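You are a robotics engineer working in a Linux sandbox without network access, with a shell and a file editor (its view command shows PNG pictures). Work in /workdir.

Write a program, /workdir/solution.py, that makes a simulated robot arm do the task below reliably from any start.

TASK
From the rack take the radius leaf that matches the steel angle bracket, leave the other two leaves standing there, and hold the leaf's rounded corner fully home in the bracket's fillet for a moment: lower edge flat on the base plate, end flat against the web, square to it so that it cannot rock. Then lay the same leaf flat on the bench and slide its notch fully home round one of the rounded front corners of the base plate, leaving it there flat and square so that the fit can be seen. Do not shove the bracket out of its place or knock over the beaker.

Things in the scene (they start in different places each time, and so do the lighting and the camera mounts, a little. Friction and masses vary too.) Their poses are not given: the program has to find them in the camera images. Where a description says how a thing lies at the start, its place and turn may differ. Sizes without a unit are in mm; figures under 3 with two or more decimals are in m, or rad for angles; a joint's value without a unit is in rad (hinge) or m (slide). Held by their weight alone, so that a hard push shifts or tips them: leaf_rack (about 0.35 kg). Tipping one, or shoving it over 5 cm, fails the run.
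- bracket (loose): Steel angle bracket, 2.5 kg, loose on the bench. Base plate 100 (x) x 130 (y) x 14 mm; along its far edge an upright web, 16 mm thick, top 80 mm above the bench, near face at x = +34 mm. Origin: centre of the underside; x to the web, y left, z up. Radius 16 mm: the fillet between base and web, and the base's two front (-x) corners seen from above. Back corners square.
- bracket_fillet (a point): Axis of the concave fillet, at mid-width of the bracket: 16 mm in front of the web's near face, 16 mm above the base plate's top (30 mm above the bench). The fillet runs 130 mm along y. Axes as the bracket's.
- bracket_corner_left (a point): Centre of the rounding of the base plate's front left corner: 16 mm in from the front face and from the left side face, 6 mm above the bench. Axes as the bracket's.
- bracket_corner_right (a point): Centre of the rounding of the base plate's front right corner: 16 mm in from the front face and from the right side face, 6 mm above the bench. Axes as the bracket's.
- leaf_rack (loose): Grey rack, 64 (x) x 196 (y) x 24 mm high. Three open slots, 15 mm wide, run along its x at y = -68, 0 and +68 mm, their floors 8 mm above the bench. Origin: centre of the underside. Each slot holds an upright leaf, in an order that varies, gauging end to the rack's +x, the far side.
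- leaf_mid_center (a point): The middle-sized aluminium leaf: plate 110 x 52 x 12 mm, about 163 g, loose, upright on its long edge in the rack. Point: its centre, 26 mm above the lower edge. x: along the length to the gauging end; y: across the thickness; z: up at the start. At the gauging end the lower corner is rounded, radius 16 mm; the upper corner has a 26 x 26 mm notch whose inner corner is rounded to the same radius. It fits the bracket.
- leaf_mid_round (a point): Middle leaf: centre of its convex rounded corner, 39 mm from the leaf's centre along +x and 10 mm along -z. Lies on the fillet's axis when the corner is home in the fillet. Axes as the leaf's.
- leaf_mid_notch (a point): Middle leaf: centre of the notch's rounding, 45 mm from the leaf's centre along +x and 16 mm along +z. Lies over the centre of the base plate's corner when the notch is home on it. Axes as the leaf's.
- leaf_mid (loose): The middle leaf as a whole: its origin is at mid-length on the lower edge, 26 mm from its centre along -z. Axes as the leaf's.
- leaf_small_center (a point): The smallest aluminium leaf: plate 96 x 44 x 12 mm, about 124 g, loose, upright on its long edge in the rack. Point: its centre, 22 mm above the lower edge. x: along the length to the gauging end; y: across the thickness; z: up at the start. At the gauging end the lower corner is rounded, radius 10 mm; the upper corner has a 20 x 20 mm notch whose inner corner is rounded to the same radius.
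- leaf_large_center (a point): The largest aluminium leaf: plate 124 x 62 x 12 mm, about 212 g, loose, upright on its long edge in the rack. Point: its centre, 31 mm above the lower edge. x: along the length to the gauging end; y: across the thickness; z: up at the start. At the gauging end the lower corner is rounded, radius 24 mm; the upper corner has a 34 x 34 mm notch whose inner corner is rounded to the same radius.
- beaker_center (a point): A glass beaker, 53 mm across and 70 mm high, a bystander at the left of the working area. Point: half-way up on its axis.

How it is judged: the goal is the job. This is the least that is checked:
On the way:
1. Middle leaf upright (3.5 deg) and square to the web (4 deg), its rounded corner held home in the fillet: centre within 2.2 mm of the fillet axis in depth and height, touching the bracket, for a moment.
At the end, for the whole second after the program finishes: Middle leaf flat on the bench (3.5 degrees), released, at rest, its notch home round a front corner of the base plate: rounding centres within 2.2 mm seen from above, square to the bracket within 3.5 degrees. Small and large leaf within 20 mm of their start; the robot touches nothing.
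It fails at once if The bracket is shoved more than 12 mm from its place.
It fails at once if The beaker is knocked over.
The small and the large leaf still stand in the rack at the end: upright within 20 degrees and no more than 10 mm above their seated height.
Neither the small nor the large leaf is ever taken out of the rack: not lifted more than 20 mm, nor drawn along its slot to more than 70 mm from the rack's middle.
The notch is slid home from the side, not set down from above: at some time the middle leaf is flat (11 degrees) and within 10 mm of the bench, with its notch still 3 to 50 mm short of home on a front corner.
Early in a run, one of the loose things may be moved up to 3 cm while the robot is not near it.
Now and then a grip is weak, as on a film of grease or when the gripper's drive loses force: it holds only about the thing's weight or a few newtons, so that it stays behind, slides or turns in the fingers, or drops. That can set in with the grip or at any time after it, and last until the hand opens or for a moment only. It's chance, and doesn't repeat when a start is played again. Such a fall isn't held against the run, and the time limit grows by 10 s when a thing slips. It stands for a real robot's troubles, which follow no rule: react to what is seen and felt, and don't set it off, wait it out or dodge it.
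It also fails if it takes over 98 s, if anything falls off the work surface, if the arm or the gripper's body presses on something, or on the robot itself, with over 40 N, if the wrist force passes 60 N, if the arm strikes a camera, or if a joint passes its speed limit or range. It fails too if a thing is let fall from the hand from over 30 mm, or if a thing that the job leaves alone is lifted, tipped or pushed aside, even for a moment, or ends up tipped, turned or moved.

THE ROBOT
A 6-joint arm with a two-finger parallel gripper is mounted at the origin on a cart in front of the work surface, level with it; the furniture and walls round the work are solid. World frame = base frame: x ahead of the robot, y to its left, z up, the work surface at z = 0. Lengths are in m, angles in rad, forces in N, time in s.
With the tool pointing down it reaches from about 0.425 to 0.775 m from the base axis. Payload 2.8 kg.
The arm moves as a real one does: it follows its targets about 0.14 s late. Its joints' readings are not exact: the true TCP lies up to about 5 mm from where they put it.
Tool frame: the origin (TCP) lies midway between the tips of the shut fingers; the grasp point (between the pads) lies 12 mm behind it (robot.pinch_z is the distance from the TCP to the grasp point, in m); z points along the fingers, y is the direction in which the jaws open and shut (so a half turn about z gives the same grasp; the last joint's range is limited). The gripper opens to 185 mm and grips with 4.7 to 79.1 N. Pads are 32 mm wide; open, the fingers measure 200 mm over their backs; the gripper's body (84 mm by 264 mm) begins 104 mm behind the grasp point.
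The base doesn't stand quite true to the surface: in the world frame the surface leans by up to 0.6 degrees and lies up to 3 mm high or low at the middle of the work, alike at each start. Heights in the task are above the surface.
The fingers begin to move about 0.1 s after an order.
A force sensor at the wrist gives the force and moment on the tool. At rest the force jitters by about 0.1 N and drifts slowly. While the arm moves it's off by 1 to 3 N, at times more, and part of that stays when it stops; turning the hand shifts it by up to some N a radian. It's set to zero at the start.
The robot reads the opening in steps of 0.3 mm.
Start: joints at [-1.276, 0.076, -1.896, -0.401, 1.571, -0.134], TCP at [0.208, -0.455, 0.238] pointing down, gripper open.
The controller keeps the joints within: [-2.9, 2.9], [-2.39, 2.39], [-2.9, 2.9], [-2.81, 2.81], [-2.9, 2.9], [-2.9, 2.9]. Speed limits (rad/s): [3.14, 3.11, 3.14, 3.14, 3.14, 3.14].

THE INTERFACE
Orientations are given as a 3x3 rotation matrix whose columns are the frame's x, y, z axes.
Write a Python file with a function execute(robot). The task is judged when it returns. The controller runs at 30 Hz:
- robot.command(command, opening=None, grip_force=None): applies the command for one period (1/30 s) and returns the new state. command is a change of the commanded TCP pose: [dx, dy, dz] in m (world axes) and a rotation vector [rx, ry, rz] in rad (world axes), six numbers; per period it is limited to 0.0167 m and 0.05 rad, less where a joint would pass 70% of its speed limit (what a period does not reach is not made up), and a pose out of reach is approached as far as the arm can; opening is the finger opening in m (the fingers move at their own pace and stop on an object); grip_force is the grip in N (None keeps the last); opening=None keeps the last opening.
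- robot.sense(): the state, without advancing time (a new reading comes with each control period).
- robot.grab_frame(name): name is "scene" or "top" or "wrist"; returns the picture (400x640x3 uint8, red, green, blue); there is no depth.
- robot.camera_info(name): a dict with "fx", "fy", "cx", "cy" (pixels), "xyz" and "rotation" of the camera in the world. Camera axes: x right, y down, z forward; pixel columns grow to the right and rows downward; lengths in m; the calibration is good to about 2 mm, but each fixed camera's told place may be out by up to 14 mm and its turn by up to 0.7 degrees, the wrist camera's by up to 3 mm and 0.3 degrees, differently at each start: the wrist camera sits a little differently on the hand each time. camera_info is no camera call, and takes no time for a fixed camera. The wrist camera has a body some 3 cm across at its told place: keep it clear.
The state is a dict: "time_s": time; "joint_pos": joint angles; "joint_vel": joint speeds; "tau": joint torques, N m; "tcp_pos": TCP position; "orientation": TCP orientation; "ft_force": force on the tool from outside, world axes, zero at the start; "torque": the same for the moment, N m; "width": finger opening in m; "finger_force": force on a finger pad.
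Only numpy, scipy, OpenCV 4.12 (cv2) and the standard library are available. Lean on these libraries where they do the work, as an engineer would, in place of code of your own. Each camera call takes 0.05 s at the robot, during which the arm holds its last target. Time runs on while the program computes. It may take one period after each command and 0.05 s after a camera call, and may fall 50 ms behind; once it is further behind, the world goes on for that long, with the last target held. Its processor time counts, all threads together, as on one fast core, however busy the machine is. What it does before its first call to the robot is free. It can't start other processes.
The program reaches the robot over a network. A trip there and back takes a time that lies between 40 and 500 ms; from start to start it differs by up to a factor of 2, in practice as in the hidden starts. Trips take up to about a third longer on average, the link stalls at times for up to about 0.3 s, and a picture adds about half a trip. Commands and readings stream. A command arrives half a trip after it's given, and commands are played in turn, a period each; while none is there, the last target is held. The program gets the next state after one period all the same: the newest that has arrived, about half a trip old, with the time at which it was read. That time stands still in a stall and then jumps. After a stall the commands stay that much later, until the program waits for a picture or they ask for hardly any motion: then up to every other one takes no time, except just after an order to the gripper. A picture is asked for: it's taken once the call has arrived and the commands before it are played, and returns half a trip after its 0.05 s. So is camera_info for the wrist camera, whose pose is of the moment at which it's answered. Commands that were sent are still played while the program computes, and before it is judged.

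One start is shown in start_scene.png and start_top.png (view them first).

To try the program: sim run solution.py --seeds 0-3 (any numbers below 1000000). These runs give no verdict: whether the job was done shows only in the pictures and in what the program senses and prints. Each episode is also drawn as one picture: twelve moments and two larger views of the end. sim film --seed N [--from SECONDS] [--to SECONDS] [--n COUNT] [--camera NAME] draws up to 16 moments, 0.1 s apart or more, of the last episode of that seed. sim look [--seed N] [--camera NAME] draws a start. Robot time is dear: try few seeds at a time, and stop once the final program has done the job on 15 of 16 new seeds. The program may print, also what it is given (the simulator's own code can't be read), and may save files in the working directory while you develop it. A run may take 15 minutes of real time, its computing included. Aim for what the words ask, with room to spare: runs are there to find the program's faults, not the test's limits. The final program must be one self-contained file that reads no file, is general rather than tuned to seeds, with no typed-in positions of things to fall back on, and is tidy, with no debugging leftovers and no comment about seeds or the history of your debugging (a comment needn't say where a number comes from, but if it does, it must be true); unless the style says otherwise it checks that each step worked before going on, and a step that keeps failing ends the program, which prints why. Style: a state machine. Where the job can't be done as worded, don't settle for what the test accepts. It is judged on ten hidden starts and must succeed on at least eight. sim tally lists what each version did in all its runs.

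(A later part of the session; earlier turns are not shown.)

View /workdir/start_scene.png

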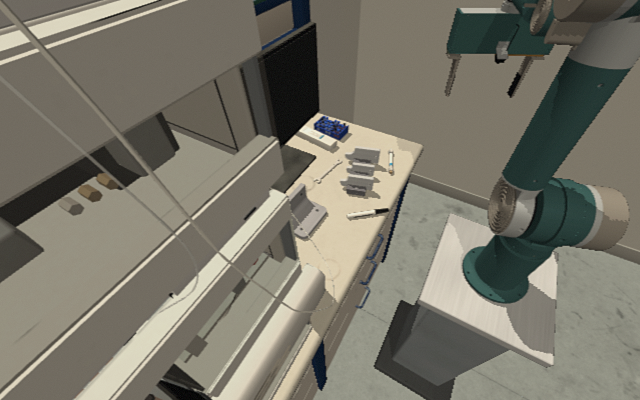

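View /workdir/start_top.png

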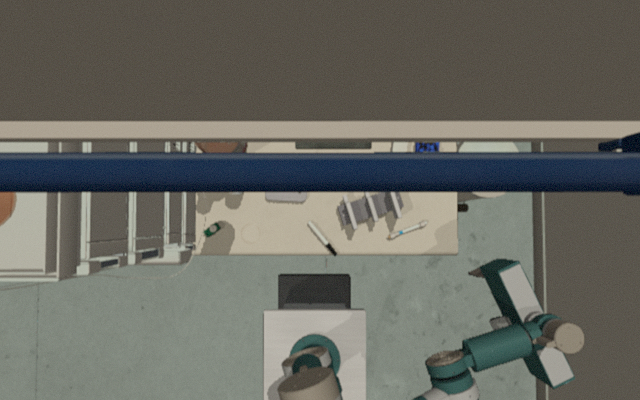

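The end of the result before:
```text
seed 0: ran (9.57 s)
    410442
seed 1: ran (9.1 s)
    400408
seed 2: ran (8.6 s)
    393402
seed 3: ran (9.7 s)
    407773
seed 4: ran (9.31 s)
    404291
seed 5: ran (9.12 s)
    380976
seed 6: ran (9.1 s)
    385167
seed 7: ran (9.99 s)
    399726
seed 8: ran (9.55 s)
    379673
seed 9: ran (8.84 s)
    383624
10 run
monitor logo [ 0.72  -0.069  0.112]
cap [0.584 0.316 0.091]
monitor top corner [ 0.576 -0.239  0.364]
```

```bash
cd /workdir; cat > p1.py <<'E'
"""Check a steel angle bracket with the radius leaf that matches it.

A state machine (class Job) takes the middle leaf from the rack, holds its round corner in the
bracket's fillet, lays it down and slides its notch round a front corner of the base plate.
Things are found by fitting their known edges to wrist-camera pictures; the fits are closed by touch.
Units are m, rad, N and s. A pose is a 4x4 matrix in the world frame.
"""
import itertools

import cv2
import numpy as np
from scipy import fft, ndimage
from scipy.spatial.transform import Rotation

MM = 1e-3
DEG = np.pi / 180
UP = np.array([0.0, 0.0, 1.0])


# ---------------------------------------------------------------- poses

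def shift(x=0.0, y=0.0, z=0.0):
    pose = np.eye(4)
    pose[:3, 3] = x, y, z
    return pose


def turn(x=0.0, y=0.0, z=0.0):
    """Rotation by a rotation vector."""
    pose = np.eye(4)
    pose[:3, :3] = Rotation.from_rotvec([x, y, z]).as_matrix()
    return pose


def make_pose(position, rotation):
    pose = shift(*position)
    pose[:3, :3] = rotation
    return pose


def apply(pose, points):
    return np.asarray(points) @ pose[:3, :3].T + pose[:3, 3]


def heading(pose):
    return np.arctan2(pose[1, 0], pose[0, 0])


def difference(start, end):
    """Translation and rotation vector, in world axes, from one pose to another."""
    return np.r_[end[:3, 3] - start[:3, 3], Rotation.from_matrix(end[:3, :3] @ start[:3, :3].T).as_rotvec()]


def displaced(pose, step):
    return make_pose(pose[:3, 3] + step[:3], Rotation.from_rotvec(step[3:]).as_matrix() @ pose[:3, :3])


inv = np.linalg.inv
DOWN = turn(x=np.pi)


# ---------------------------------------------------------------- shapes

class Shape:
    """Samples along a solid's edges, and boxes that fill it (for hiding what lies behind).

    A row of `edges` holds a point, the tangent and the normals of the two faces that meet there.
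    """

    def __init__(self, edges, boxes):
        self.edges = edges
        self.boxes = np.array(boxes, float).reshape(-1, 2, 3) * MM

    def corners(self):
        """The eight corners of each box."""
        pick = np.array(list(itertools.product((0, 1), repeat=3)))
        return self.boxes[:, pick, np.arange(3)]

    def top_edges(self, pose):
        """Points and tangents of the edges round the faces that look up in this pose."""
        turned = self.edges @ pose[:3, :3].T
        keep = turned[:, 2:, 2].max(axis=1) > 0.999
        return turned[keep, 0] + pose[:3, 3], turned[keep, 1]


def arc(cx, cy, radius, start, end):
    angles = np.linspace(start, end, int(abs(end - start) * DEG * radius / 4) + 3) * DEG
    return [(cx + radius * np.cos(a), cy + radius * np.sin(a)) for a in angles]


def prism(outline, low, high, axes, spacing=4.0):
    """Edges of an anticlockwise outline (mm) drawn out from low to high along the last of `axes`."""
    points = np.array(outline, float)
    sides = np.roll(points, -1, axis=0) - points
    lengths = np.linalg.norm(sides, axis=1)
    along = sides / lengths[:, None]
    outward = along[:, ::-1] * (1, -1)

    def stations(length):
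        count = max(1, round(length / spacing))
        return (np.arange(count) + 0.5) * length / count

    rows = []
    for i, point in enumerate(points):
        for s in stations(lengths[i]):
            for level, side in ((low, -1), (high, 1)):
                rows.append([(*(point + s * along[i]), level), (*along[i], 0), (*outward[i], 0), (0, 0, side)])
        if along[i] @ along[i - 1] < 0.7:
            for s in stations(high - low):
                rows.append([(*point, low + s), (0, 0, 1), (*outward[i], 0), (*outward[i - 1], 0)])
    edges = np.array(rows)[:, :, [axes.index(a) for a in "xyz"]]
    edges[:, 0] *= MM
    return edges


def leaf_shape(length, height, radius, notch):
    """A leaf about its centre."""
    x, z = length / 2, height / 2
    outline = ([(-x, -z)] + arc(x - radius, radius - z, radius, -90, 0) + [(x, z - notch)]
               + arc(x - notch + radius, z - notch + radius, radius, 270, 180) + [(x - notch, z), (-x, z)])
    cut = 0.3 * radius
    return Shape(prism(outline, -6, 6, "xzy", 3.0),
                 [(-x, -6, -z, x - notch, 6, z), (0, -6, cut - z, x - cut, 6, z - notch)])


def bracket_shape():
    base = prism([(50, -65), (50, 65)] + arc(-34, 49, 16, 90, 180) + arc(-34, -49, 16, 180, 270), 0, 14, "xyz")
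    web = prism([(50, 14), (50, 80), (34, 80)] + arc(18, 30, 16, 0, -90), -65, 65, "xzy")
    under_web = (base[:, 0, 0] > 18 * MM) & (base[:, 0, 2] > 13.9 * MM)
    return Shape(np.vstack([base[~under_web], web[web[:, 0, 2] > 14.01 * MM]]),
                 [(-34, -65, 0, 50, 65, 14), (-50, -49, 0, 0, 49, 14), (-45, -60, 0, 0, 60, 14),
                  (34, -65, 0, 50, 65, 80)])


def rack_shape():
    outline = [(-98, 0), (98, 0), (98, 24)]
    for y in (68, 0, -68):
        outline += [(y + 7.5, 24), (y + 7.5, 8), (y - 7.5, 8), (y - 7.5, 24)]
    blocks = [(-32, a, 0, 32, b, 24) for a, b in ((-98, -75.5), (-60.5, -7.5), (7.5, 60.5), (75.5, 98))]
    return Shape(prism(outline + [(-98, 24)], -32, 32, "yzx"), blocks + [(-32, -98, 0, 32, 98, 8)])


def finger_shape(opening):
    """Both fingers in the tool frame; the edges are those of the pads' gripping faces."""
    half = opening / 2 / MM
    face = [(-PAD_HALF, -PAD_LENGTH), (PAD_HALF, -PAD_LENGTH), (PAD_HALF, PAD_TIP), (-PAD_HALF, PAD_TIP)]
    edges = prism(face, -half, half, "xzy", 2.0)
    edges = edges[(edges[:, 1, 1] == 0) & (edges[:, 0, 2] > (1 - PAD_LENGTH) * MM)]
    edges[:, 3] *= -1
    boxes = []
    for z0, z1, thickness in ((-30, 1, 11), (-65, -30, 14), (-100, -65, 18)):
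        boxes += [(-17, half, z0, 17, half + thickness, z1), (-17, -half - thickness, z0, 17, -half, z1)]
    return Shape(edges, boxes)


PAD_HALF, PAD_TIP, PAD_LENGTH = 15.0, 0.0, 66.0     # mm
BRACKET = bracket_shape()
RACK = rack_shape()
SLOTS = (-68 * MM, 0.0, 68 * MM)
LEAF = leaf_shape(110, 52, 16, 26)
LEAVES = ((leaf_shape(96, 44, 10, 20), 30 * MM), (LEAF, 34 * MM), (leaf_shape(124, 62, 24, 34), 39 * MM))


# ---------------------------------------------------------------- vision

HAND_ROW = 312      # the gripper's body fills the wrist picture below this row


class View:
    """A wrist picture and the poses of the moment at which it was taken."""

    def __init__(self, rgb, lens, tool, mount, opening):
        lab = cv2.cvtColor(np.ascontiguousarray(rgb), cv2.COLOR_RGB2LAB).astype(np.float32)
        self.colour = (lab - np.float32([0, 128, 128])) * np.float32([1, 2, 2])
        self.lens = lens
        self.tool = tool
        self.camera = tool @ mount
        self.fingers = (finger_shape(opening), tool)

    def project(self, points):
        """Pixels and depths of world points."""
        p = (points - self.camera[:3, 3]) @ self.camera[:3, :3] @ self.lens.T
        return p[:, :2] / p[:, 2:], p[:, 2]

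    def sees(self, edges, solids):
        """Which world edge samples face the camera, lie in the picture and are hidden by no solid."""
        eye = self.camera[:3, 3]
        uv, depth = self.project(edges[:, 0])
        seen = (np.einsum("nkj,nj->nk", edges[:, 2:], eye - edges[:, 0]).max(axis=1) > 0) & (depth > 0)
        seen &= np.all((uv > 4) & (uv < (self.colour.shape[1] - 5, HAND_ROW)), axis=1)
        for shape, pose in solids:
            origin = apply(inv(pose), eye)
            rays = (apply(inv(pose), edges[seen, 0]) - origin)[:, None] + 1e-12
            a = (shape.boxes[:, 0] + 0.4 * MM - origin) / rays
            b = (shape.boxes[:, 1] - 0.4 * MM - origin) / rays
            enter, leave = np.minimum(a, b).max(axis=2), np.maximum(a, b).min(axis=2)
            seen[seen] = ~((enter < leave) & (enter < 1)).any(axis=1)
        return seen

    def find_edges(self, uv, normal, span):
        """Offset along the normal to the likeliest colour edge within `span` pixels, and its strength (0..1)."""
        steps = np.arange(-span - 2, span + 3)
        line = uv[:, None] + steps[:, None] * normal[:, None]
        side = (normal[:, ::-1] * (1, -1))[:, None]
        profile = sum(cv2.remap(self.colour, (line + k * side).astype(np.float32), None, cv2.INTER_LINEAR,
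                                borderMode=cv2.BORDER_REPLICATE) for k in (-1.3, 0, 1.3)) / 3
        slope = np.linalg.norm(profile[:, 2:] - profile[:, :-2], axis=2)
        left, mid, right = slope[:, :-2], slope[:, 1:-1], slope[:, 2:]
        strength = np.where((mid >= left) & (mid > right), mid ** 2 / (mid ** 2 + 9.0 ** 2), 0)
        best = np.arange(len(uv)), np.argmax(strength * np.exp(-(steps[2:-2] / span) ** 2), axis=1)
        fraction = 0.5 * (right - left)[best] / np.maximum((2 * mid - left - right)[best], 1e-3)
        return best[1] - span + np.clip(fraction, -0.5, 0.5), strength[best]

    def plan_view(self, height, hidden_by=()):
        """The picture laid on the map grid at a given height, and the mask of what it shows there."""
        mask = np.zeros(self.colour.shape[:2], np.uint8)
        mask[2:HAND_ROW, 2:-2] = 1
        for shape, pose in (self.fingers, *hidden_by):
            for corners in shape.corners():
                hull = cv2.convexHull(self.project(apply(pose, corners))[0].round().astype(np.int32))
                cv2.fillConvexPoly(mask, hull, 0)
        plane = np.array([[0, CELL, GRID_ORIGIN[0]], [CELL, 0, GRID_ORIGIN[1]], [0, 0, height]])
        warp = self.lens @ self.camera[:3, :3].T @ (plane - np.outer(self.camera[:3, 3], UP))
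        picture = cv2.warpPerspective(cv2.GaussianBlur(self.colour, (0, 0), 0.8), warp, GRID[::-1],
                                      flags=cv2.WARP_INVERSE_MAP | cv2.INTER_LINEAR, borderMode=cv2.BORDER_REPLICATE)
        mask = cv2.warpPerspective(mask, warp, GRID[::-1], flags=cv2.WARP_INVERSE_MAP | cv2.INTER_NEAREST)
        return picture, cv2.erode(mask, np.ones((3, 3), np.uint8)) > 0


def fit(shape, pose, views, freedom, others=(), spans=(6, 4, 3, 2, 2), hidden=True):
    """Fit a shape's edges to the pictures.

    `freedom` is how far the pose may be out, along and about the shape's own axes.
    Returns the pose and the share of the visible edge length that was found in the pictures.
    """
    freedom = np.asarray(freedom, float)
    moved = np.zeros(6)
    placed = shape.edges @ pose[:3, :3].T
    placed[:, 0] += pose[:3, 3]
    visible = [shape.edges[v.sees(placed, [(shape, pose), v.fingers, *others] if hidden else [])] for v in views]
    if sum(map(len, visible)) < 20:
        return pose, 0.0
    for span in spans:
        rows, offsets, strengths = [], [], []
        for view, edges in zip(views, visible):
            if not len(edges):
                continue
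            uv, depth = view.project(apply(pose, edges[:, 0]))
            tangent = view.project(apply(pose, edges[:, 0] + MM * edges[:, 1]))[0] - uv
            length = np.linalg.norm(tangent, axis=1) + 1e-9
            normal = tangent[:, ::-1] * (1, -1) / length[:, None]
            offset, strength = view.find_edges(uv, normal, span)
            push = np.c_[normal, -(normal * uv).sum(axis=1)] @ view.lens / depth[:, None]
            push = push @ view.camera[:3, :3].T @ pose[:3, :3]
            keep = length * depth > 0.25 * MM * view.lens[0, 0]
            rows.append(np.c_[push, np.cross(edges[:, 0], push)][keep])
            offsets.append(offset[keep])
            strengths.append(strength[keep])
        jacobian, offset, strength = np.vstack(rows) * freedom, np.concatenate(offsets), np.concatenate(strengths)
        step = np.zeros(6)
        for _ in range(4):
            weight = 0.3 * strength / (1 + ((offset - jacobian @ step) / (0.4 * span)) ** 2) ** 2
            step = np.linalg.solve(jacobian.T @ (weight[:, None] * jacobian) + np.eye(6),
                                   jacobian.T @ (weight * offset) - moved)
        moved += step
        pose = pose @ shift(*(step * freedom)[:3]) @ turn(*(step * freedom)[3:])
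    return pose, float(np.mean(strength * np.exp(-0.5 * (offset - jacobian @ step) ** 2)))


CELL = 2.5 * MM
GRID = (176, 384)                   # rows along x, columns along y
GRID_ORIGIN = np.array([0.28, -0.52])
GRID_XY = GRID_ORIGIN + CELL * np.moveaxis(np.indices(GRID), 0, -1)


def edge_field(views, height):
    """Edges on a level plane, averaged over the views, as strength * exp(2i * direction of the normal)."""
    total, count = np.zeros(GRID, np.complex64), np.zeros(GRID, np.float32)
    for view in views:
        picture, mask = view.plan_view(height)
        gradient = cv2.Sobel(picture, -1, 0, 1, scale=0.25) + 1j * cv2.Sobel(picture, -1, 1, 0, scale=0.25)
        field = (gradient ** 2).sum(axis=2)
        total += mask * field / (np.abs(field) + 12.0 ** 2)
        count += mask
    return total / np.maximum(count, min(2, len(views)))


def search(views, parts, headings, near=None, reach=0.0, count=4):
    """Likeliest places on the bench of an arrangement of (shape, pose) parts, from its top edges."""
    points, tangents = map(np.vstack, zip(*(shape.top_edges(pose) for shape, pose in parts)))
    levels = np.round(points[:, 2], 3)
    fields = {z: fft.fft2(edge_field(views, z)) for z in np.unique(levels) if np.sum(levels == z) > 30}
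    best, best_heading = np.full(GRID, -np.inf), np.zeros(GRID)
    for angle in headings:
        spin = np.exp(1j * angle)
        cells = (points[:, 0] + 1j * points[:, 1]) * spin / CELL
        direction = -((tangents[:, 0] + 1j * tangents[:, 1]) * spin) ** 2
        spectrum = 0
        for z, field in fields.items():
            template, on = np.zeros(GRID, np.complex64), levels == z
            np.add.at(template, (cells[on].real.round().astype(int), cells[on].imag.round().astype(int)), direction[on])
            spectrum = spectrum + field * fft.fft2(template).conj()
        score = fft.ifft2(spectrum).real
        best_heading[score > best] = angle
        best = np.maximum(best, score)
    if near is not None:
        best[np.linalg.norm(GRID_XY - near[:2, 3], axis=2) > reach] = -np.inf
    peaks = np.argwhere((best == ndimage.maximum_filter(best, 5)) & np.isfinite(best))
    peaks = sorted(map(tuple, peaks), key=lambda cell: -best[cell])[:count]
    return [shift(*GRID_XY[cell]) @ turn(z=best_heading[cell]) for cell in peaks]


STANDING = (8 * MM, 8 * MM, 3 * MM, 0, 0, 4 * DEG)
LYING = (8 * MM, 3 * MM, 8 * MM, 0, 4 * DEG, 0)
IN_SLOT = (6 * MM, 1.5 * MM, 0.5 * MM, 0, 0, 1 * DEG)


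def headings_round(centre, half_range):
    return centre + np.arange(-half_range, half_range + 0.1, 3) * DEG


def find_bracket(views, near=None, others=()):
    headings = headings_round(0, 75) if near is None else headings_round(heading(near), 21)
    starts = search(views, [(BRACKET, np.eye(4))], headings, near, 45 * MM)
    return max((fit(BRACKET, start, views, STANDING, others) for start in starts), key=lambda found: found[1])


def find_rack(views, near=None):
    """The rack's pose, the (shape, pose) of its leaves from small to large, and the least of their scores."""
    seats = [[(shape, shift(0, y, z)) for y in SLOTS] for shape, z in LEAVES]
    headings = headings_round(0, 60) if near is None else headings_round(heading(near), 21)
    starts = search(views, [(RACK, np.eye(4))] + sum(seats, []), headings, near, 45 * MM, count=3)
    rack, _ = max((fit(RACK, start, views, STANDING, [(s, start @ seat) for s, seat in seats[1]]) for start in starts),
                  key=lambda found: found[1])
    trials = [[fit(shape, rack @ seat, views, IN_SLOT, [(RACK, rack)], (5, 3, 2)) for shape, seat in row]
              for row in seats]
    order = max(itertools.permutations(range(3)), key=lambda o: sum(row[k][1] for row, k in zip(trials, o)))
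    leaves = [(shape, row[k][0]) for (shape, _), row, k in zip(LEAVES, trials, order)]
    rack, score = fit(RACK, rack, views, STANDING, leaves, (2, 2))
    print(np.round([[t[1] for t in row] for row in trials],2).tolist(), order)
    return rack, leaves, min(score, trials[1][order[1]][1])
E
cat > t1.py <<'E'
import pickle,glob,time,sys
from p1 import *
np.set_printoptions(precision=2,suppress=True,linewidth=160)
cv2.setNumThreads(1)
def load(f):
    o,l=pickle.load(open(f,'rb')); o=[x for x in o if x[0]=='wrist'][:4]
    ci=o[0][2];s=o[0][3]
    K=np.array([[ci['fx'],0,ci['cx']],[0,ci['fy'],ci['cy']],[0,0,1]])
    mount=inv(make_pose(s['tcp_pos'],s['orientation']))@make_pose(ci['xyz'],ci['rotation'])
    V=[View(x[1],K,make_pose(x[3]['tcp_pos'],x[3]['orientation']),mount,x[3]['width']) for x in o]
    p,sc=fit(V[0].fingers[0],V[0].tool,V[:1],(3*MM,)*3+(0,0,0),hidden=False,spans=(8,6,4,3,2,2))
    ds=[]
    for v in V:
        p,sc=fit(v.fingers[0],v.tool,[v],(3*MM,)*3+(0,0,0),hidden=False,spans=(8,6,4,3,2,2)); ds.append(np.r_[(inv(v.tool)@p)[:3,3]*1e3,sc])
    ds=np.array(ds);d=np.median(ds,0)
    print(f,'hand',d,ds.std(0))
    for v in V: v.camera=v.tool@shift(*(-d[:3]*MM))@mount
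    return V,[x[1] for x in o],d
def draw(im,v,parts,k=2):
    im=cv2.resize(im[:320,:,::-1],None,fx=k,fy=k,interpolation=cv2.INTER_CUBIC)
    for (sh,p),c in zip(parts,[(0,0,255),(255,0,0),(0,255,255),(0,255,0),(255,0,255),(255,255,0),(255,255,0)]):
        e=sh.edges@p[:3,:3].T;e[:,0]+=p[:3,3]
        uv,_=v.project(e[v.sees(e,parts+[v.fingers]),0])
        for q in uv: cv2.circle(im,tuple(np.round((q+.5)*k-.5).astype(int)),1,c,-1)
    return im
if __name__=='__main__':
  ims=[];D=[]
  for f in sorted(glob.glob('d/sv_*'))+['d/ex2.pkl']:
    V,I,d=load(f);D.append(d);t=time.process_time()
    b,s=find_bracket(V);t1=time.process_time();r,L,s2=find_rack(V)
    print('  b',b[:3,3]*1e3,round(heading(b)/DEG,1),round(s,2),'r',r[:3,3]*1e3,round(heading(r)/DEG,1),round(s2,2),[(inv(r)@p)[:3,3]*1e3 for _,p in L],round(t1-t,2),round(time.process_time()-t1,2))
    for v in V:
        p,sc=fit(BRACKET,b,[v],STANDING); print('     ',difference(b,p)[[0,1,2,5]]*[1e3,1e3,1e3,1/DEG],round(sc,2),end='')
    print()
    parts=[(BRACKET,b),(RACK,r)]+L+[V[0].fingers]
    ims.append(np.hstack([draw(I[0],V[0],parts)[:,320:960],draw(I[3],V[3],parts[:-1])[:,300:1100]])[:560])
  print(np.mean(D,0),np.std(D,0))
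  cv2.imwrite('m.png',np.vstack(ims[:3]));cv2.imwrite('m2.png',np.vstack(ims[3:6]))
E
python3 t1.py
```

View /workdir/m.png

```text
d/sv_379673.pkl hand [ 2.44 -0.75 -2.14  0.54] [0.92 0.2  0.23 0.01]
[[0.44, 0.37, 0.82], [0.38, 0.83, 0.36], [0.74, 0.29, 0.3]] (2, 1, 0)
  b [421.81 236.96  -7.36] 38.9 0.78 r [ 504.89 -208.23   -5.19] 6.0 0.72 [array([ 2.34, 68.12, 30.11]), array([-1.99, -0.2 , 34.41]), array([ -3.21, -68.51,  39.54])] 0.12 0.25
      [0. 0. 0. 0.] 0.0      [-0.04  0.04 -0.62  0.12] 0.89      [-0.05 -0.07  0.22  0.13] 0.8      [-0.78  1.13  0.07 -0.16] 0.79
d/sv_380976.pkl hand [ 3.33  0.48 -0.31  0.6 ] [0.01 0.01 0.1  0.01]
[[0.42, 0.29, 0.8], [0.78, 0.4, 0.35], [0.35, 0.82, 0.29]] (2, 0, 1)
  b [512.09 179.05  -5.35] 6.8 0.8 r [ 463.53 -190.39   -6.61] -13.8 0.73 [array([ 2.92, 68.11, 30.55]), array([ -4.  , -68.82,  34.37]), array([-2.73, -0.56, 39.36])] 0.12 0.26
      [0. 0. 0. 0.] 0.0      [ 0.17 -0.2  -0.31  0.03] 0.87      [ 1.18 -0.33  2.22  0.05] 0.83      [-0.36  0.8   1.56 -0.19] 0.85
d/sv_383624.pkl hand [ 1.18  1.13 -2.13  0.6 ] [0.02 0.02 0.1  0.01]
[[0.76, 0.4, 0.37], [0.45, 0.77, 0.42], [0.29, 0.34, 0.73]] (0, 1, 2)
  b [525.34  39.84  -4.64] 6.5 0.75 r [ 422.12 -179.44   -8.33] 9.4 0.77 [array([ -2.77, -68.4 ,  30.85]), array([-3.03,  0.16, 34.99]), array([ 3.84, 68.84, 40.  ])] 0.13 0.26
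      [-1.39 -1.22  0.65  0.69] 0.79      [ 0.11  0.25 -0.34  0.02] 0.79      [-0.01  0.25  1.15 -0.15] 0.77      [-0.11  0.87  2.08  0.15] 0.81
d/sv_385167.pkl hand [ 0.77  0.76 -3.69  0.59] [0.57 0.37 0.43 0.03]
[[0.36, 0.39, 0.85], [0.78, 0.36, 0.36], [0.37, 0.78, 0.2]] (2, 0, 1)
  b [525.47 -63.66  -5.38] -5.0 0.76 r [ 478.9  -264.69   -7.27] -3.3 0.78 [array([ 2.53, 68.1 , 30.54]), array([  1.67, -68.63,  34.6 ]), array([ 2.67, -0.73, 39.32])] 0.13 0.25
      [-0.21 -1.08  1.62 -0.01] 0.83      [-0.76 -0.58  3.04 -0.03] 0.83      [0.18 0.16 1.24 0.56] 0.79      [0.33 0.96 1.21 0.09] 0.82
d/sv_393402.pkl hand [ 1.08  0.69 -1.08  0.55] [0.01 0.   0.08 0.01]
[[0.42, 0.75, 0.4], [0.76, 0.36, 0.4], [0.29, 0.31, 0.76]] (1, 0, 2)
  b [471.32  30.8   -6.59] -18.3 0.74 r [ 499.19 -299.81   -3.93] -20.6 0.69 [array([-3.05,  0.01, 30.11]), array([ -2.53, -68.59,  34.58]), array([-1.16, 67.88, 39.01])] 0.13 0.24
      [ 0.47 -0.46 -0.28 -0.14] 0.74      [ 0.14 -0.63  1.59 -0.08] 0.79      [0.4  0.29 1.3  0.06] 0.72      [-0.03  0.87  2.16 -0.06] 0.85
d/sv_399726.pkl hand [ 0.66 -0.7  -2.25  0.59] [0.5  0.28 0.28 0.03]
[[0.45, 0.81, 0.36], [0.74, 0.3, 0.34], [0.33, 0.28, 0.78]] (1, 0, 2)
  b [530.75  53.66  -3.31] -13.4 0.66 r [ 534.59 -299.79   -4.38] 4.4 0.74 [array([-1.83, -0.51, 30.46]), array([  2.2 , -68.55,  34.98]), array([-0.03, 67.94, 39.47])] 0.13 0.24
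      [-1.14 -1.35 -0.67 -0.04] 0.68      [-0.9  -0.18  0.52  0.02] 0.86      [ 0.26 -0.22  0.8  -0.04] 0.7      [0.37 0.8  0.98 0.  ] 0.84
d/sv_400408.pkl hand [ 1.13 -0.45  3.02  0.52] [0.27 0.28 0.78 0.02]
[[0.71, 0.33, 0.35], [0.43, 0.44, 0.77], [0.38, 0.74, 0.34]] (0, 2, 1)
  b [545.53 114.72   0.35] 4.9 0.79 r [ 394.26 -227.64   -2.67] -0.5 0.67 [array([  0.83, -69.09,  30.3 ]), array([-1.02, 68.02, 34.04]), array([ 0.76, -0.55, 39.31])] 0.12 0.25
      [-1.84 -0.86  0.21  0.79] 0.86      [-0.55 -0.79  1.71 -0.12] 0.81      [-0.12 -0.04  0.88 -0.08] 0.86      [0.17 0.57 2.02 0.05] 0.89
d/sv_404291.pkl hand [ 2.67 -0.44  0.68  0.58] [0.53 0.21 0.14 0.01]
[[0.47, 0.37, 0.8], [0.82, 0.39, 0.34], [0.35, 0.8, 0.27]] (2, 0, 1)
  b [480.23   6.8   -6.75] 0.6 0.73 r [ 522.24 -318.81   -4.53] -7.9 0.81 [array([ 4.25, 67.94, 30.15]), array([  3.12, -68.46,  34.85]), array([-0.11, -0.16, 39.48])] 0.12 0.23
      [-0.81 -0.59  0.39 -0.15] 0.84      [-0.15  0.15  1.17 -0.16] 0.85      [ 0.75 -0.3   1.41 -0.07] 0.73      [ 1.2   0.66  1.88 -0.39] 0.88
d/sv_407773.pkl hand [ 2.19 -0.87 -1.97  0.55] [0.01 0.01 0.09 0.01]
[[0.24, 0.73, 0.41], [0.19, 0.34, 0.72], [0.7, 0.26, 0.32]] (1, 2, 0)
  b [541.47  39.71  -3.81] 18.6 0.77 r [ 479.27 -298.4    -5.53] -16.6 0.72 [array([ 0.2 , -0.19, 30.48]), array([ 1.74, 67.97, 34.53]), array([  1.8 , -68.99,  39.9 ])] 0.12 0.23
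      [-1.03 -0.48 -0.32  0.48] 0.81      [-0.55 -0.68  2.22 -0.07] 0.84      [ 0.01  0.2   0.06 -0.01] 0.77      [0.27 0.11 0.96 0.08] 0.83
d/sv_410442.pkl hand [ 0.44  0.15 -2.33  0.59] [0.01 0.02 0.12 0.  ]
[[0.76, 0.42, 0.33], [0.39, 0.71, 0.32], [0.19, 0.33, 0.68]] (0, 1, 2)
  b [444.41 128.67  -5.79] 10.0 0.64 r [ 510.04 -128.88   -5.69] 24.4 0.71 [array([  0.34, -68.52,  30.58]), array([-4.07,  0.07, 34.28]), array([ 0.73, 68.5 , 39.3 ])] 0.12 0.25
      [-1.35 -0.73  0.14  0.89] 0.7      [-0.27 -0.45  1.17  0.09] 0.77      [ 0.8  -0.47  1.03  0.09] 0.69      [ 1.25  0.65  2.03 -0.06] 0.64
d/ex2.pkl hand [ 1.11  1.17 -0.28  0.58] [0.01 0.02 0.07 0.  ]
[[0.68, 0.37, 0.24], [0.38, 0.72, 0.37], [0.3, 0.35, 0.82]] (0, 1, 2)
  b [425.02 171.25 -10.32] 15.6 0.73 r [ 537.45 -256.91   -3.73] -19.6 0.67 [array([  0.75, -67.85,  30.23]), array([-0.67,  0.43, 34.03]), array([-3.25, 68.66, 38.94])] 0.12 0.23
      [-0.02 -0.65 -0.18  1.07] 0.95      [-0.36 -0.05  0.2   0.06] 0.83      [ 1.44 -0.9   0.99 -0.1 ] 0.77      [-0.11  0.34 -0.07 -0.24] 0.73
[ 1.55  0.11 -1.13  0.57] [0.9  0.74 1.75 0.02]
```

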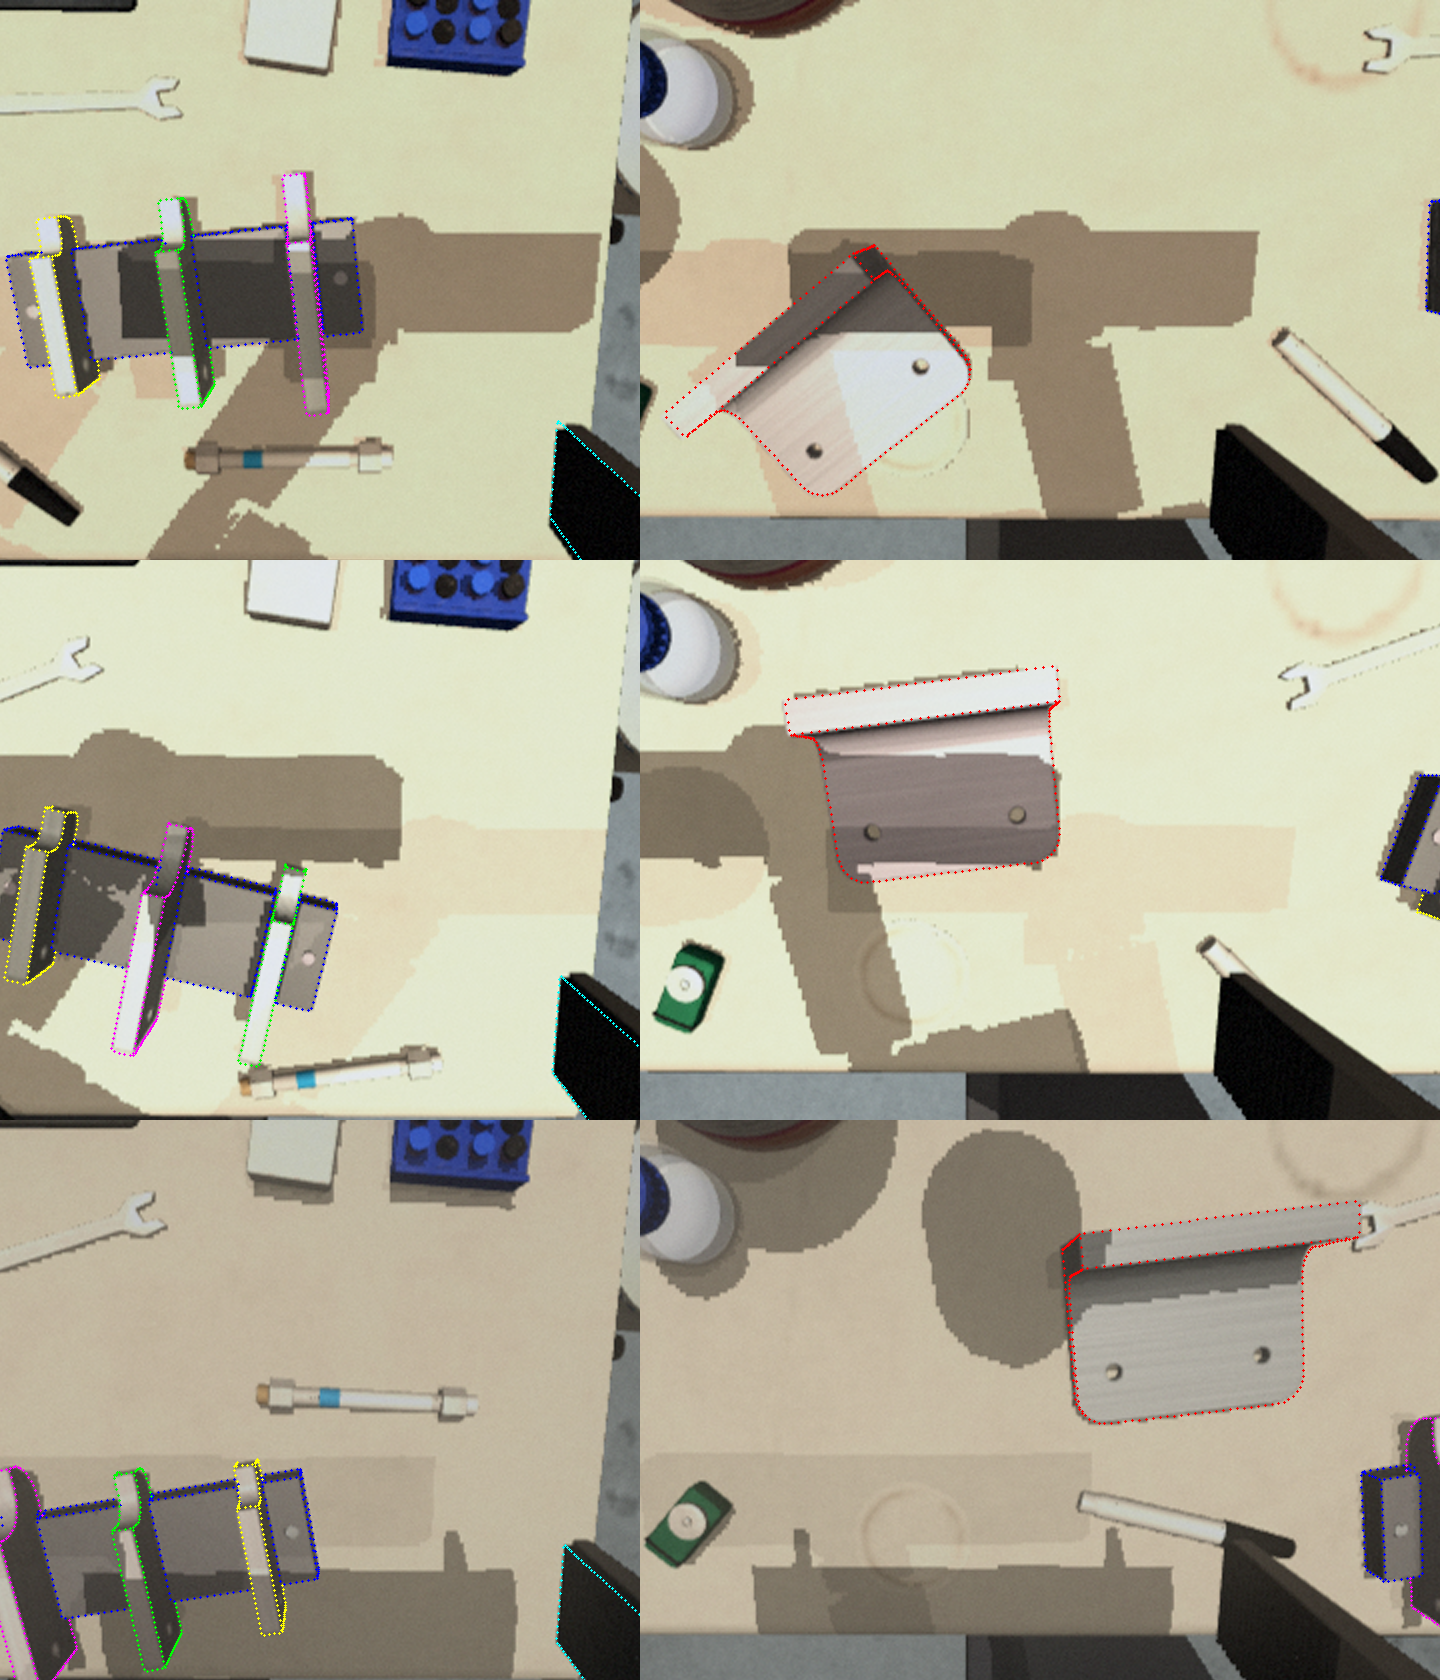

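```bash
cd /workdir; cat > t2.py <<'E'
import pickle,glob,numpy as np,cv2
np.set_printoptions(precision=2,suppress=True,linewidth=160)
for f in sorted(glob.glob('d/sv_*'))+['d/ex2.pkl']:
    o,l=pickle.load(open(f,'rb')); o=[x for x in o if x[0]=='wrist'][:4]
    print(f,[round(o[0][2][k],2) for k in('fx','cx','cy')],end=' ')
    for k,(r0,r1,u0,u1) in ((1,(330,348,10,630)),(1,(238,256,150,420)),(2,(285,308,130,470))):
        g=o[k][1].astype(float).sum(2); us=np.arange(u0,u1,2);vs=[]
        for u in us:
            d=np.abs(np.diff(g[r0:r1,u-1:u+2].mean(1)));i=np.clip(d.argmax(),1,len(d)-2);w=d[i-1:i+2];vs.append(r0+.5+i+(w[2]-w[0])/w.sum())
        vs=np.array(vs);m=np.ones(len(us),bool);x=(us-320)/320
        for it in range(8):
            p=np.polyfit(x[m],vs[m],2);e=abs(np.polyval(p,x)-vs);m=e<max(.25,np.percentile(e,65))
        print(p,end=' ')
    print()
o,l=pickle.load(open('d/ex2.pkl','rb'))
o2,l=pickle.load(open('d/ex1_377717.pkl','rb'))
g=lambda im:(255*(im/255.)**.5).astype(np.uint8)[...,::-1]
cv2.imwrite('m.png',cv2.resize(np.vstack([np.hstack([g(o[7][1][200:345,0:150]),g(o[7][1][200:345,420:570])]),np.hstack([g(o2[6][1][200:345,150:380]),g(o2[2][1][200:345,240:310])])]),None,fx=6,fy=6,interpolation=cv2.INTER_NEAREST))
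E
python3 t2.py
```

View /workdir/m.png

```text
d/sv_379673.pkl [377.33, 320.3, 191.94] [  0.25   1.17 336.83] [ -6.89   1.65 245.36] [ -3.37   1.06 299.83] 
d/sv_380976.pkl [377.33, 320.3, 191.94] [  0.12   0.74 341.45] [ -5.22   0.9  242.57] [ -3.76   1.   296.95] 
d/sv_383624.pkl [377.33, 320.3, 191.94] [  0.6    0.19 335.89] [ -6.39   1.08 243.67] [ -5.48   0.63 298.17] 
d/sv_385167.pkl [377.33, 320.3, 191.94] [ -0.74  -0.44 339.17] [-11.28  -2.71 245.41] [ -0.71   0.45 300.11] 
d/sv_393402.pkl [377.33, 320.3, 191.94] [  0.08   0.97 339.73] [ -8.97   0.89 245.69] [ -5.9    0.73 300.07] 
d/sv_399726.pkl [377.33, 320.3, 191.94] [  0.52  -0.71 334.26] [ -8.36  -1.62 245.42] [  1.17   1.38 300.14] 
d/sv_400408.pkl [377.33, 320.3, 191.94] [ -0.01  -0.99 338.34] [ -6.02  -0.11 245.79] [ -4.06  -0.35 300.16] 
d/sv_404291.pkl [377.33, 320.3, 191.94] [  0.2   -0.71 343.97] [ -4.65  -0.13 243.55] [ -0.23  -0.25 297.72] 
d/sv_407773.pkl [377.33, 320.3, 191.94] [  0.27  -0.85 335.26] [ -7.97  -0.5  245.18] [  2.82   2.58 299.24] 
d/sv_410442.pkl [377.33, 320.3, 191.94] [ -0.12  -1.49 341.01] [ -7.51  -0.71 246.09] [-13.88  -8.2  299.42] 
d/ex2.pkl [377.33, 320.3, 191.94] [  0.33   0.93 338.53] [ -1.81   2.94 247.12] [ -6.38   1.35 299.69]
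```

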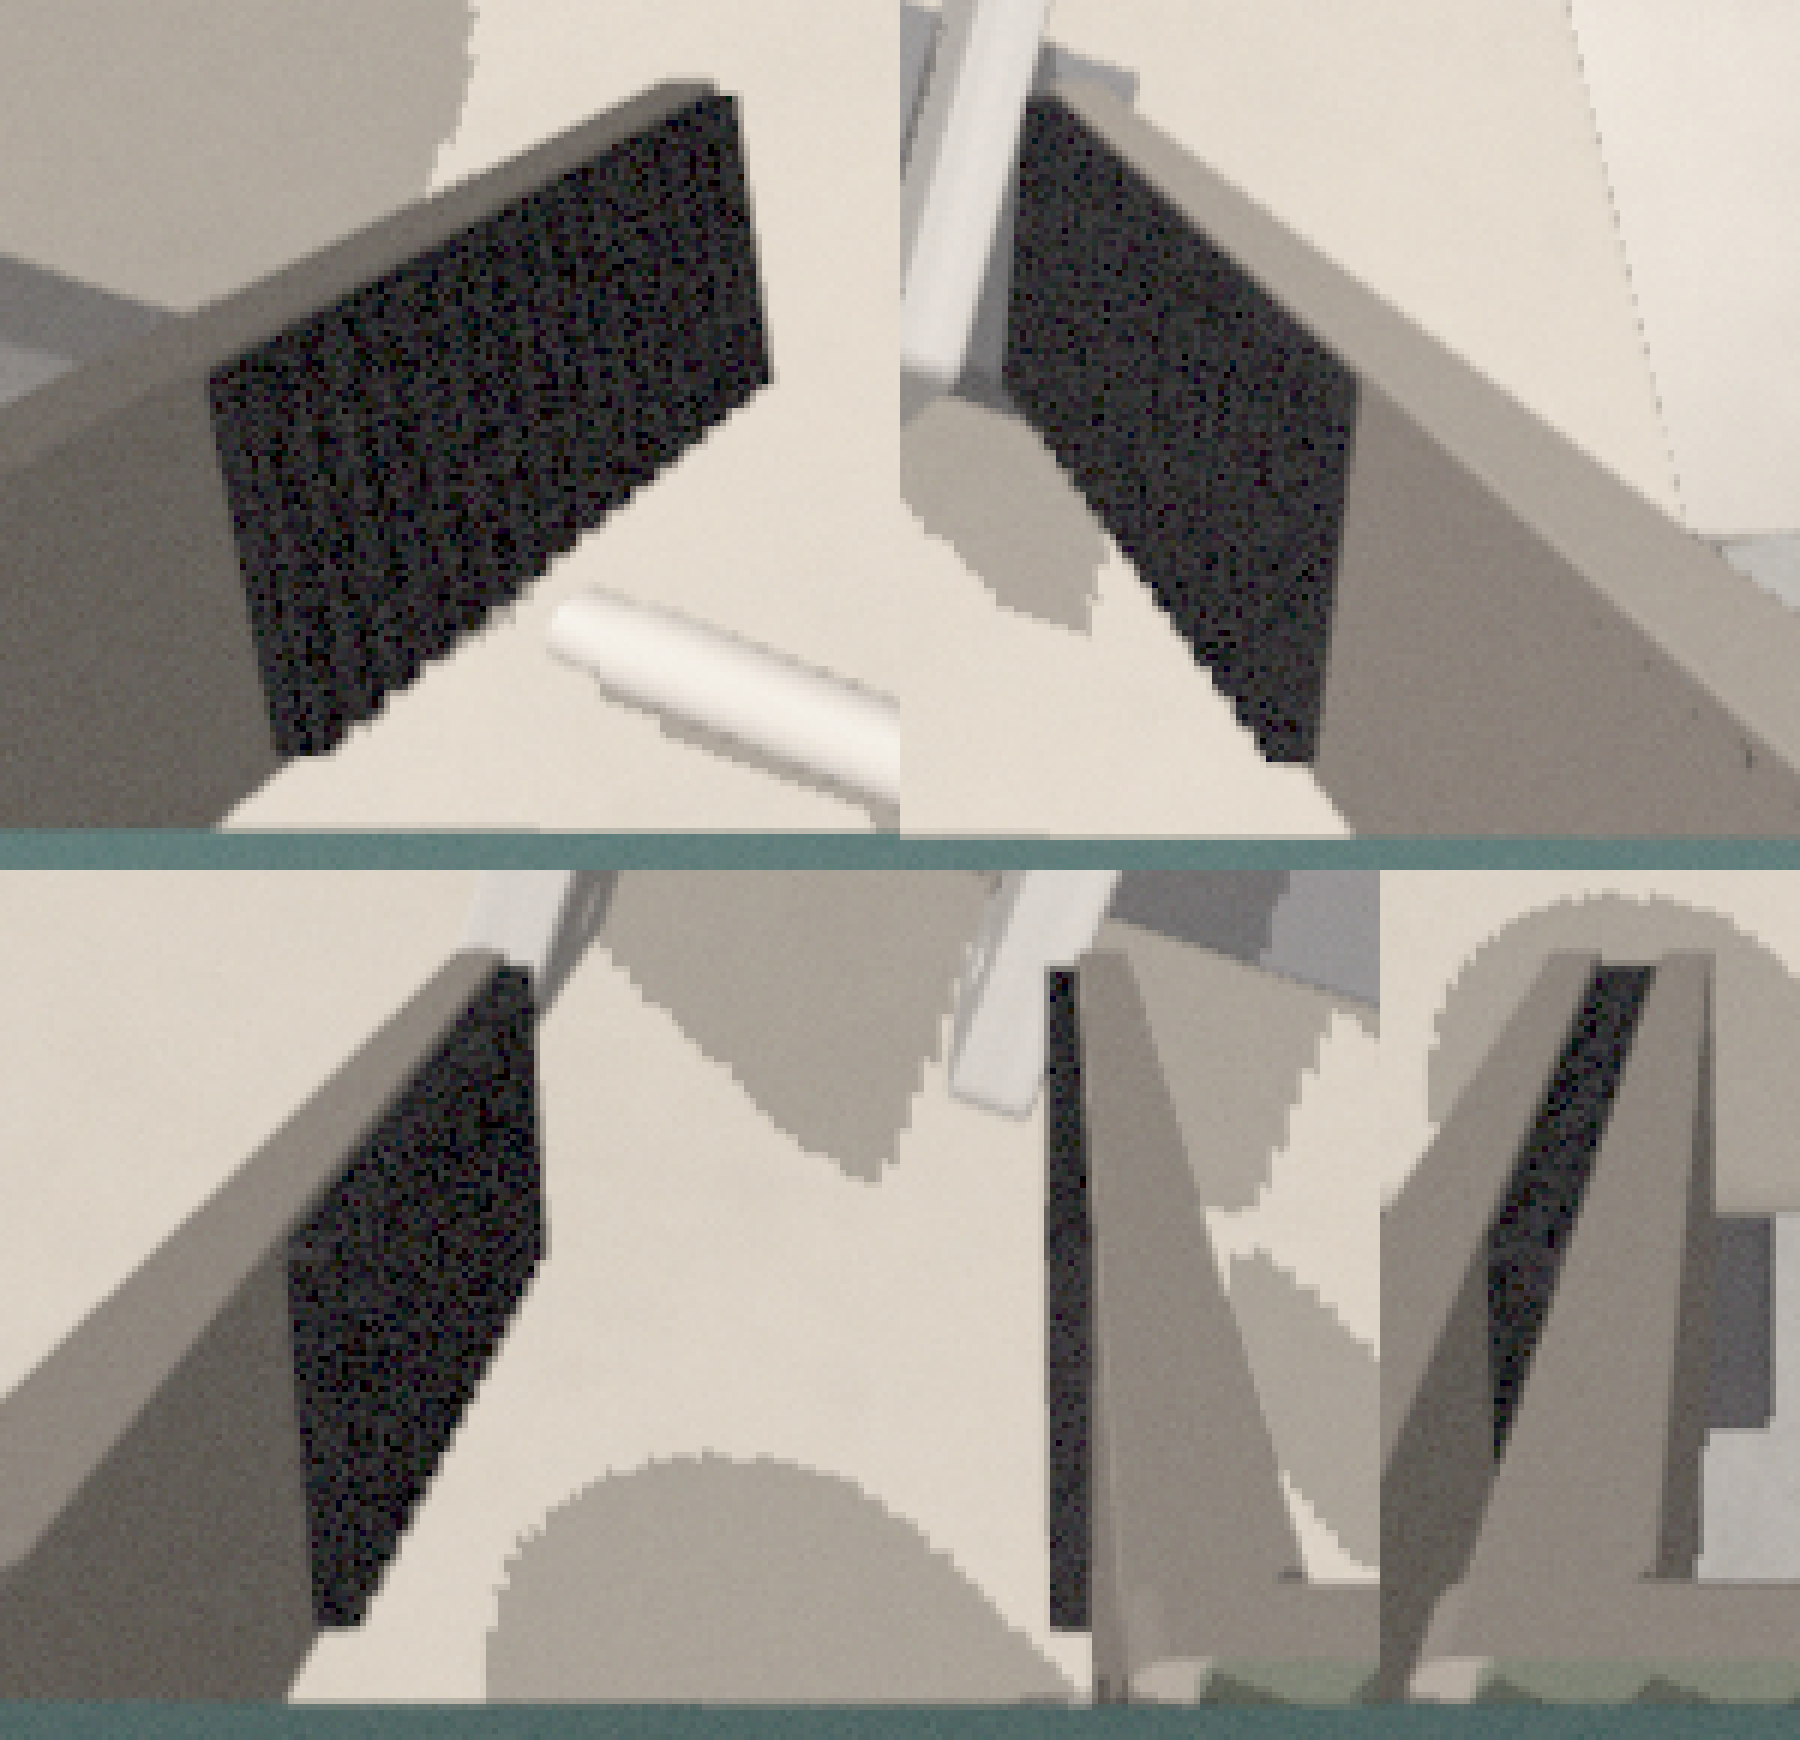

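```bash
cd /workdir; cat > t3.py <<'E'
from t1 import *
import p1
from scipy.optimize import minimize
def loadall(f):
    o,l=pickle.load(open(f,'rb')); o=[x for x in o if x[0]=='wrist']
    ci=o[0][2];s=o[0][3]
    K=np.array([[ci['fx'],0,ci['cx']],[0,ci['fy'],ci['cy']],[0,0,1]])
    mount=inv(make_pose(s['tcp_pos'],s['orientation']))@make_pose(ci['xyz'],ci['rotation'])
    print(np.array([(inv(make_pose(x[3]['tcp_pos'],x[3]['orientation']))@make_pose(x[2]['xyz'],x[2]['rotation']))[:3,3]*1e3 for x in o]).T)
    return [View(x[1],K,make_pose(x[3]['tcp_pos'],x[3]['orientation']),mount,x[3]['width']) for x in o]
for f in ('d/ex2.pkl','d/ex1_377717.pkl','d/ex1_379673.pkl'):
    V=loadall(f);b,s=find_bracket(V[:3]);r,L,s=find_rack(V[:3])
    for v in V:
        F=(8*MM,8*MM,15*MM,0,0,4*DEG)
        p,sc=fit(BRACKET,b,[v],F,spans=(6,6,4,3,2,2,2));q,s2=fit(RACK,r,[v],F,L,spans=(6,6,4,3,2,2,2))
        print(v.camera[:3,3]*1e3,p[:3,3]*1e3,round(sc,2),q[:3,3]*1e3,round(s2,2))
VS=[load(f)[0] for f in sorted(glob.glob('d/sv_*'))]
for ph in (14,14.5,15):
  for tip in (0,-1,-2):
    for ln in (66,68,70):
        p1.PAD_HALF,p1.PAD_TIP,p1.PAD_LENGTH=ph,tip,ln;sh=finger_shape(.1845);R=[]
        for V in VS:
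            v=V[2];v.camera=v.tool@inv(loadall.__globals__.setdefault('T0',np.eye(4)))@(inv(v.tool)@v.camera)
            p,sc=fit(sh,v.tool,[v],(3*MM,)*3+(0,0,0),hidden=False,spans=(8,6,4,3,2,2));R.append(np.r_[(inv(v.tool)@p)[:3,3]*1e3,sc])
        print(ph,tip,ln,np.mean(R,0))
E
python3 t3.py
```

```text
[[  78.23   78.24   78.24   78.24   78.24   78.24   78.24   78.24   78.24   78.24   78.24   78.24]
 [  23.73   23.72   23.73   23.72   23.72   23.72   23.72   23.72   23.72   23.72   23.72   23.72]
 [-210.   -209.99 -210.01 -210.01 -210.01 -210.   -210.   -210.   -210.   -210.   -210.   -210.01]]
[[0.68, 0.37, 0.25], [0.38, 0.72, 0.39], [0.29, 0.34, 0.81]] (0, 1, 2)
[ 557.93 -284.16  450.95] [425.84 170.   -10.88] 0.95 [ 538.19 -258.74   -1.22] 0.73
[ 508.09 -104.58  450.97] [425.77 170.04  -9.84] 0.84 [ 535.9  -257.79   -3.72] 0.84
[587.88   5.38 450.93] [427.83 168.94  -8.17] 0.77 [ 539.1  -256.77   -1.48] 0.84
[528.1  155.48 450.91] [427.09 169.17  -4.32] 0.76 [ 538.76 -259.4    -5.36] 0.87
[385.16  42.37 462.8 ] [428.25 167.98  -6.09] 0.87 [ 536.95 -258.17   -5.51] 0.87
[ 385.36 -207.43  412.44] [426.23 169.74  -9.68] 0.0 [ 540.47 -257.98   -8.13] 0.75
[500.4   53.37 459.22] [429.18 169.44  -9.56] 0.79 [ 538.52 -258.09   -3.43] 0.0
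[500.4  -96.45 359.46] [429.45 169.26 -10.42] 0.82 [ 538.52 -258.09   -3.43] 0.0
[519.01  -7.67 320.12] [426.27 168.84  -6.18] 0.76 [ 538.11 -258.01   -1.65] 0.87
[498.85  -7.64 320.38] [426.55 169.76  -7.06] 0.77 [ 538.55 -257.72   -3.65] 0.85
[479.03  -7.67 320.38] [427.47 169.58  -6.4 ] 0.77 [ 538.52 -258.09   -3.43] 0.0
[459.03  -7.67 320.71] [428.   169.36  -5.82] 0.77 [ 538.52 -258.09   -3.43] 0.0
[[  78.23   78.23   78.23   78.23   78.23]
 [  23.72   23.72   23.72   23.72   23.72]
 [-210.   -209.99 -210.   -210.01 -210.01]]
[[0.77, 0.49, 0.3], [0.39, 0.79, 0.35], [0.31, 0.45, 0.74]] (0, 1, 2)
[ 527.94 -244.15  460.94] [427.04 169.67 -10.4 ] 0.9 [ 538.38 -258.15   -1.71] 0.76
[547.99 -64.48 460.67] [429.62 168.35  -7.39] 0.75 [ 539.1  -257.86   -0.41] 0.84
[548.06 115.53 461.21] [429.03 167.47   1.09] 0.75 [ 539.63 -258.47   -4.12] 0.85
[597.93  75.83 351.55] [426.88 168.12  -3.91] 0.76 [ 536.17 -258.86   -5.02] 0.85
[ 598.1  -243.74  350.93] [428.8  167.68  -6.68] 0.0 [ 538.23 -257.48   -2.06] 0.76
[[  78.24   78.23   78.23   78.24   78.23]
 [  23.72   23.72   23.72   23.72   23.72]
 [-210.01 -210.   -210.01 -210.   -210.  ]]
[[0.44, 0.38, 0.87], [0.46, 0.8, 0.31], [0.76, 0.37, 0.22]] (2, 1, 0)
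[ 527.89 -244.23  460.96] [424.82 237.67  -4.82] 0.0 [ 507.96 -208.79    0.04] 0.73
[547.95 -64.41 460.88] [425.02 237.52  -5.22] 0.82 [ 508.62 -207.24    0.12] 0.7
[548.02 115.52 461.13] [424.39 238.21  -3.55] 0.81 [ 507.22 -207.87   -3.98] 0.8
[597.94  75.86 351.52] [423.29 236.9   -2.82] 0.77 [ 504.69 -208.14   -4.05] 0.81
[ 598.1  -243.76  350.95] [424.82 237.67  -4.82] 0.0 [ 507.16 -206.95   -2.62] 0.75
d/sv_379673.pkl hand [ 2.44 -0.75 -2.14  0.54] [0.92 0.2  0.23 0.01]
d/sv_380976.pkl hand [ 3.33  0.48 -0.31  0.6 ] [0.01 0.01 0.1  0.01]
d/sv_383624.pkl hand [ 1.18  1.13 -2.13  0.6 ] [0.02 0.02 0.1  0.01]
d/sv_385167.pkl hand [ 0.77  0.76 -3.69  0.59] [0.57 0.37 0.43 0.03]
d/sv_393402.pkl hand [ 1.08  0.69 -1.08  0.55] [0.01 0.   0.08 0.01]
d/sv_399726.pkl hand [ 0.66 -0.7  -2.25  0.59] [0.5  0.28 0.28 0.03]
d/sv_400408.pkl hand [ 1.13 -0.45  3.02  0.52] [0.27 0.28 0.78 0.02]
d/sv_404291.pkl hand [ 2.67 -0.44  0.68  0.58] [0.53 0.21 0.14 0.01]
d/sv_407773.pkl hand [ 2.19 -0.87 -1.97  0.55] [0.01 0.01 0.09 0.01]
d/sv_410442.pkl hand [ 0.44  0.15 -2.33  0.59] [0.01 0.02 0.12 0.  ]
14 0 66 [ 0.23 -0.09  0.15  0.53]
14 0 68 [ 0.24 -0.09  0.15  0.53]
14 0 70 [ 0.23 -0.09  0.15  0.53]
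14 -1 66 [ 0.24 -0.09  1.11  0.53]
14 -1 68 [ 0.24 -0.09  1.1   0.53]
14 -1 70 [ 0.24 -0.09  1.11  0.53]
14 -2 66 [ 0.24 -0.09  2.06  0.53]
14 -2 68 [ 0.24 -0.09  2.06  0.53]
14 -2 70 [ 0.24 -0.09  2.06  0.53]
14.5 0 66 [ 0.11 -0.13  0.21  0.53]
14.5 0 68 [ 0.11 -0.13  0.21  0.53]
14.5 0 70 [ 0.11 -0.13  0.21  0.53]
14.5 -1 66 [ 0.16 -0.04  1.02  0.53]
14.5 -1 68 [ 0.16 -0.04  1.02  0.53]
14.5 -1 70 [ 0.16 -0.04  1.02  0.53]
14.5 -2 66 [ 0.16 -0.04  1.97  0.53]
14.5 -2 68 [ 0.16 -0.04  1.97  0.53]
14.5 -2 70 [ 0.16 -0.04  1.97  0.53]
15 0 66 [-0.14  0.05 -0.04  0.57]
15 0 68 [-0.01 -0.02  0.05  0.56]
15 0 70 [-0.01 -0.02  0.05  0.56]
15 -1 66 [-0.01 -0.01  0.99  0.57]
15 -1 68 [-0.01 -0.01  1.    0.56]
15 -1 70 [ 0.11 -0.07  1.05  0.56]
15 -2 66 [-0.14  0.06  1.86  0.58]
15 -2 68 [-0.02 -0.    1.94  0.57]
15 -2 70 [-0.02 -0.    1.94  0.56]
```

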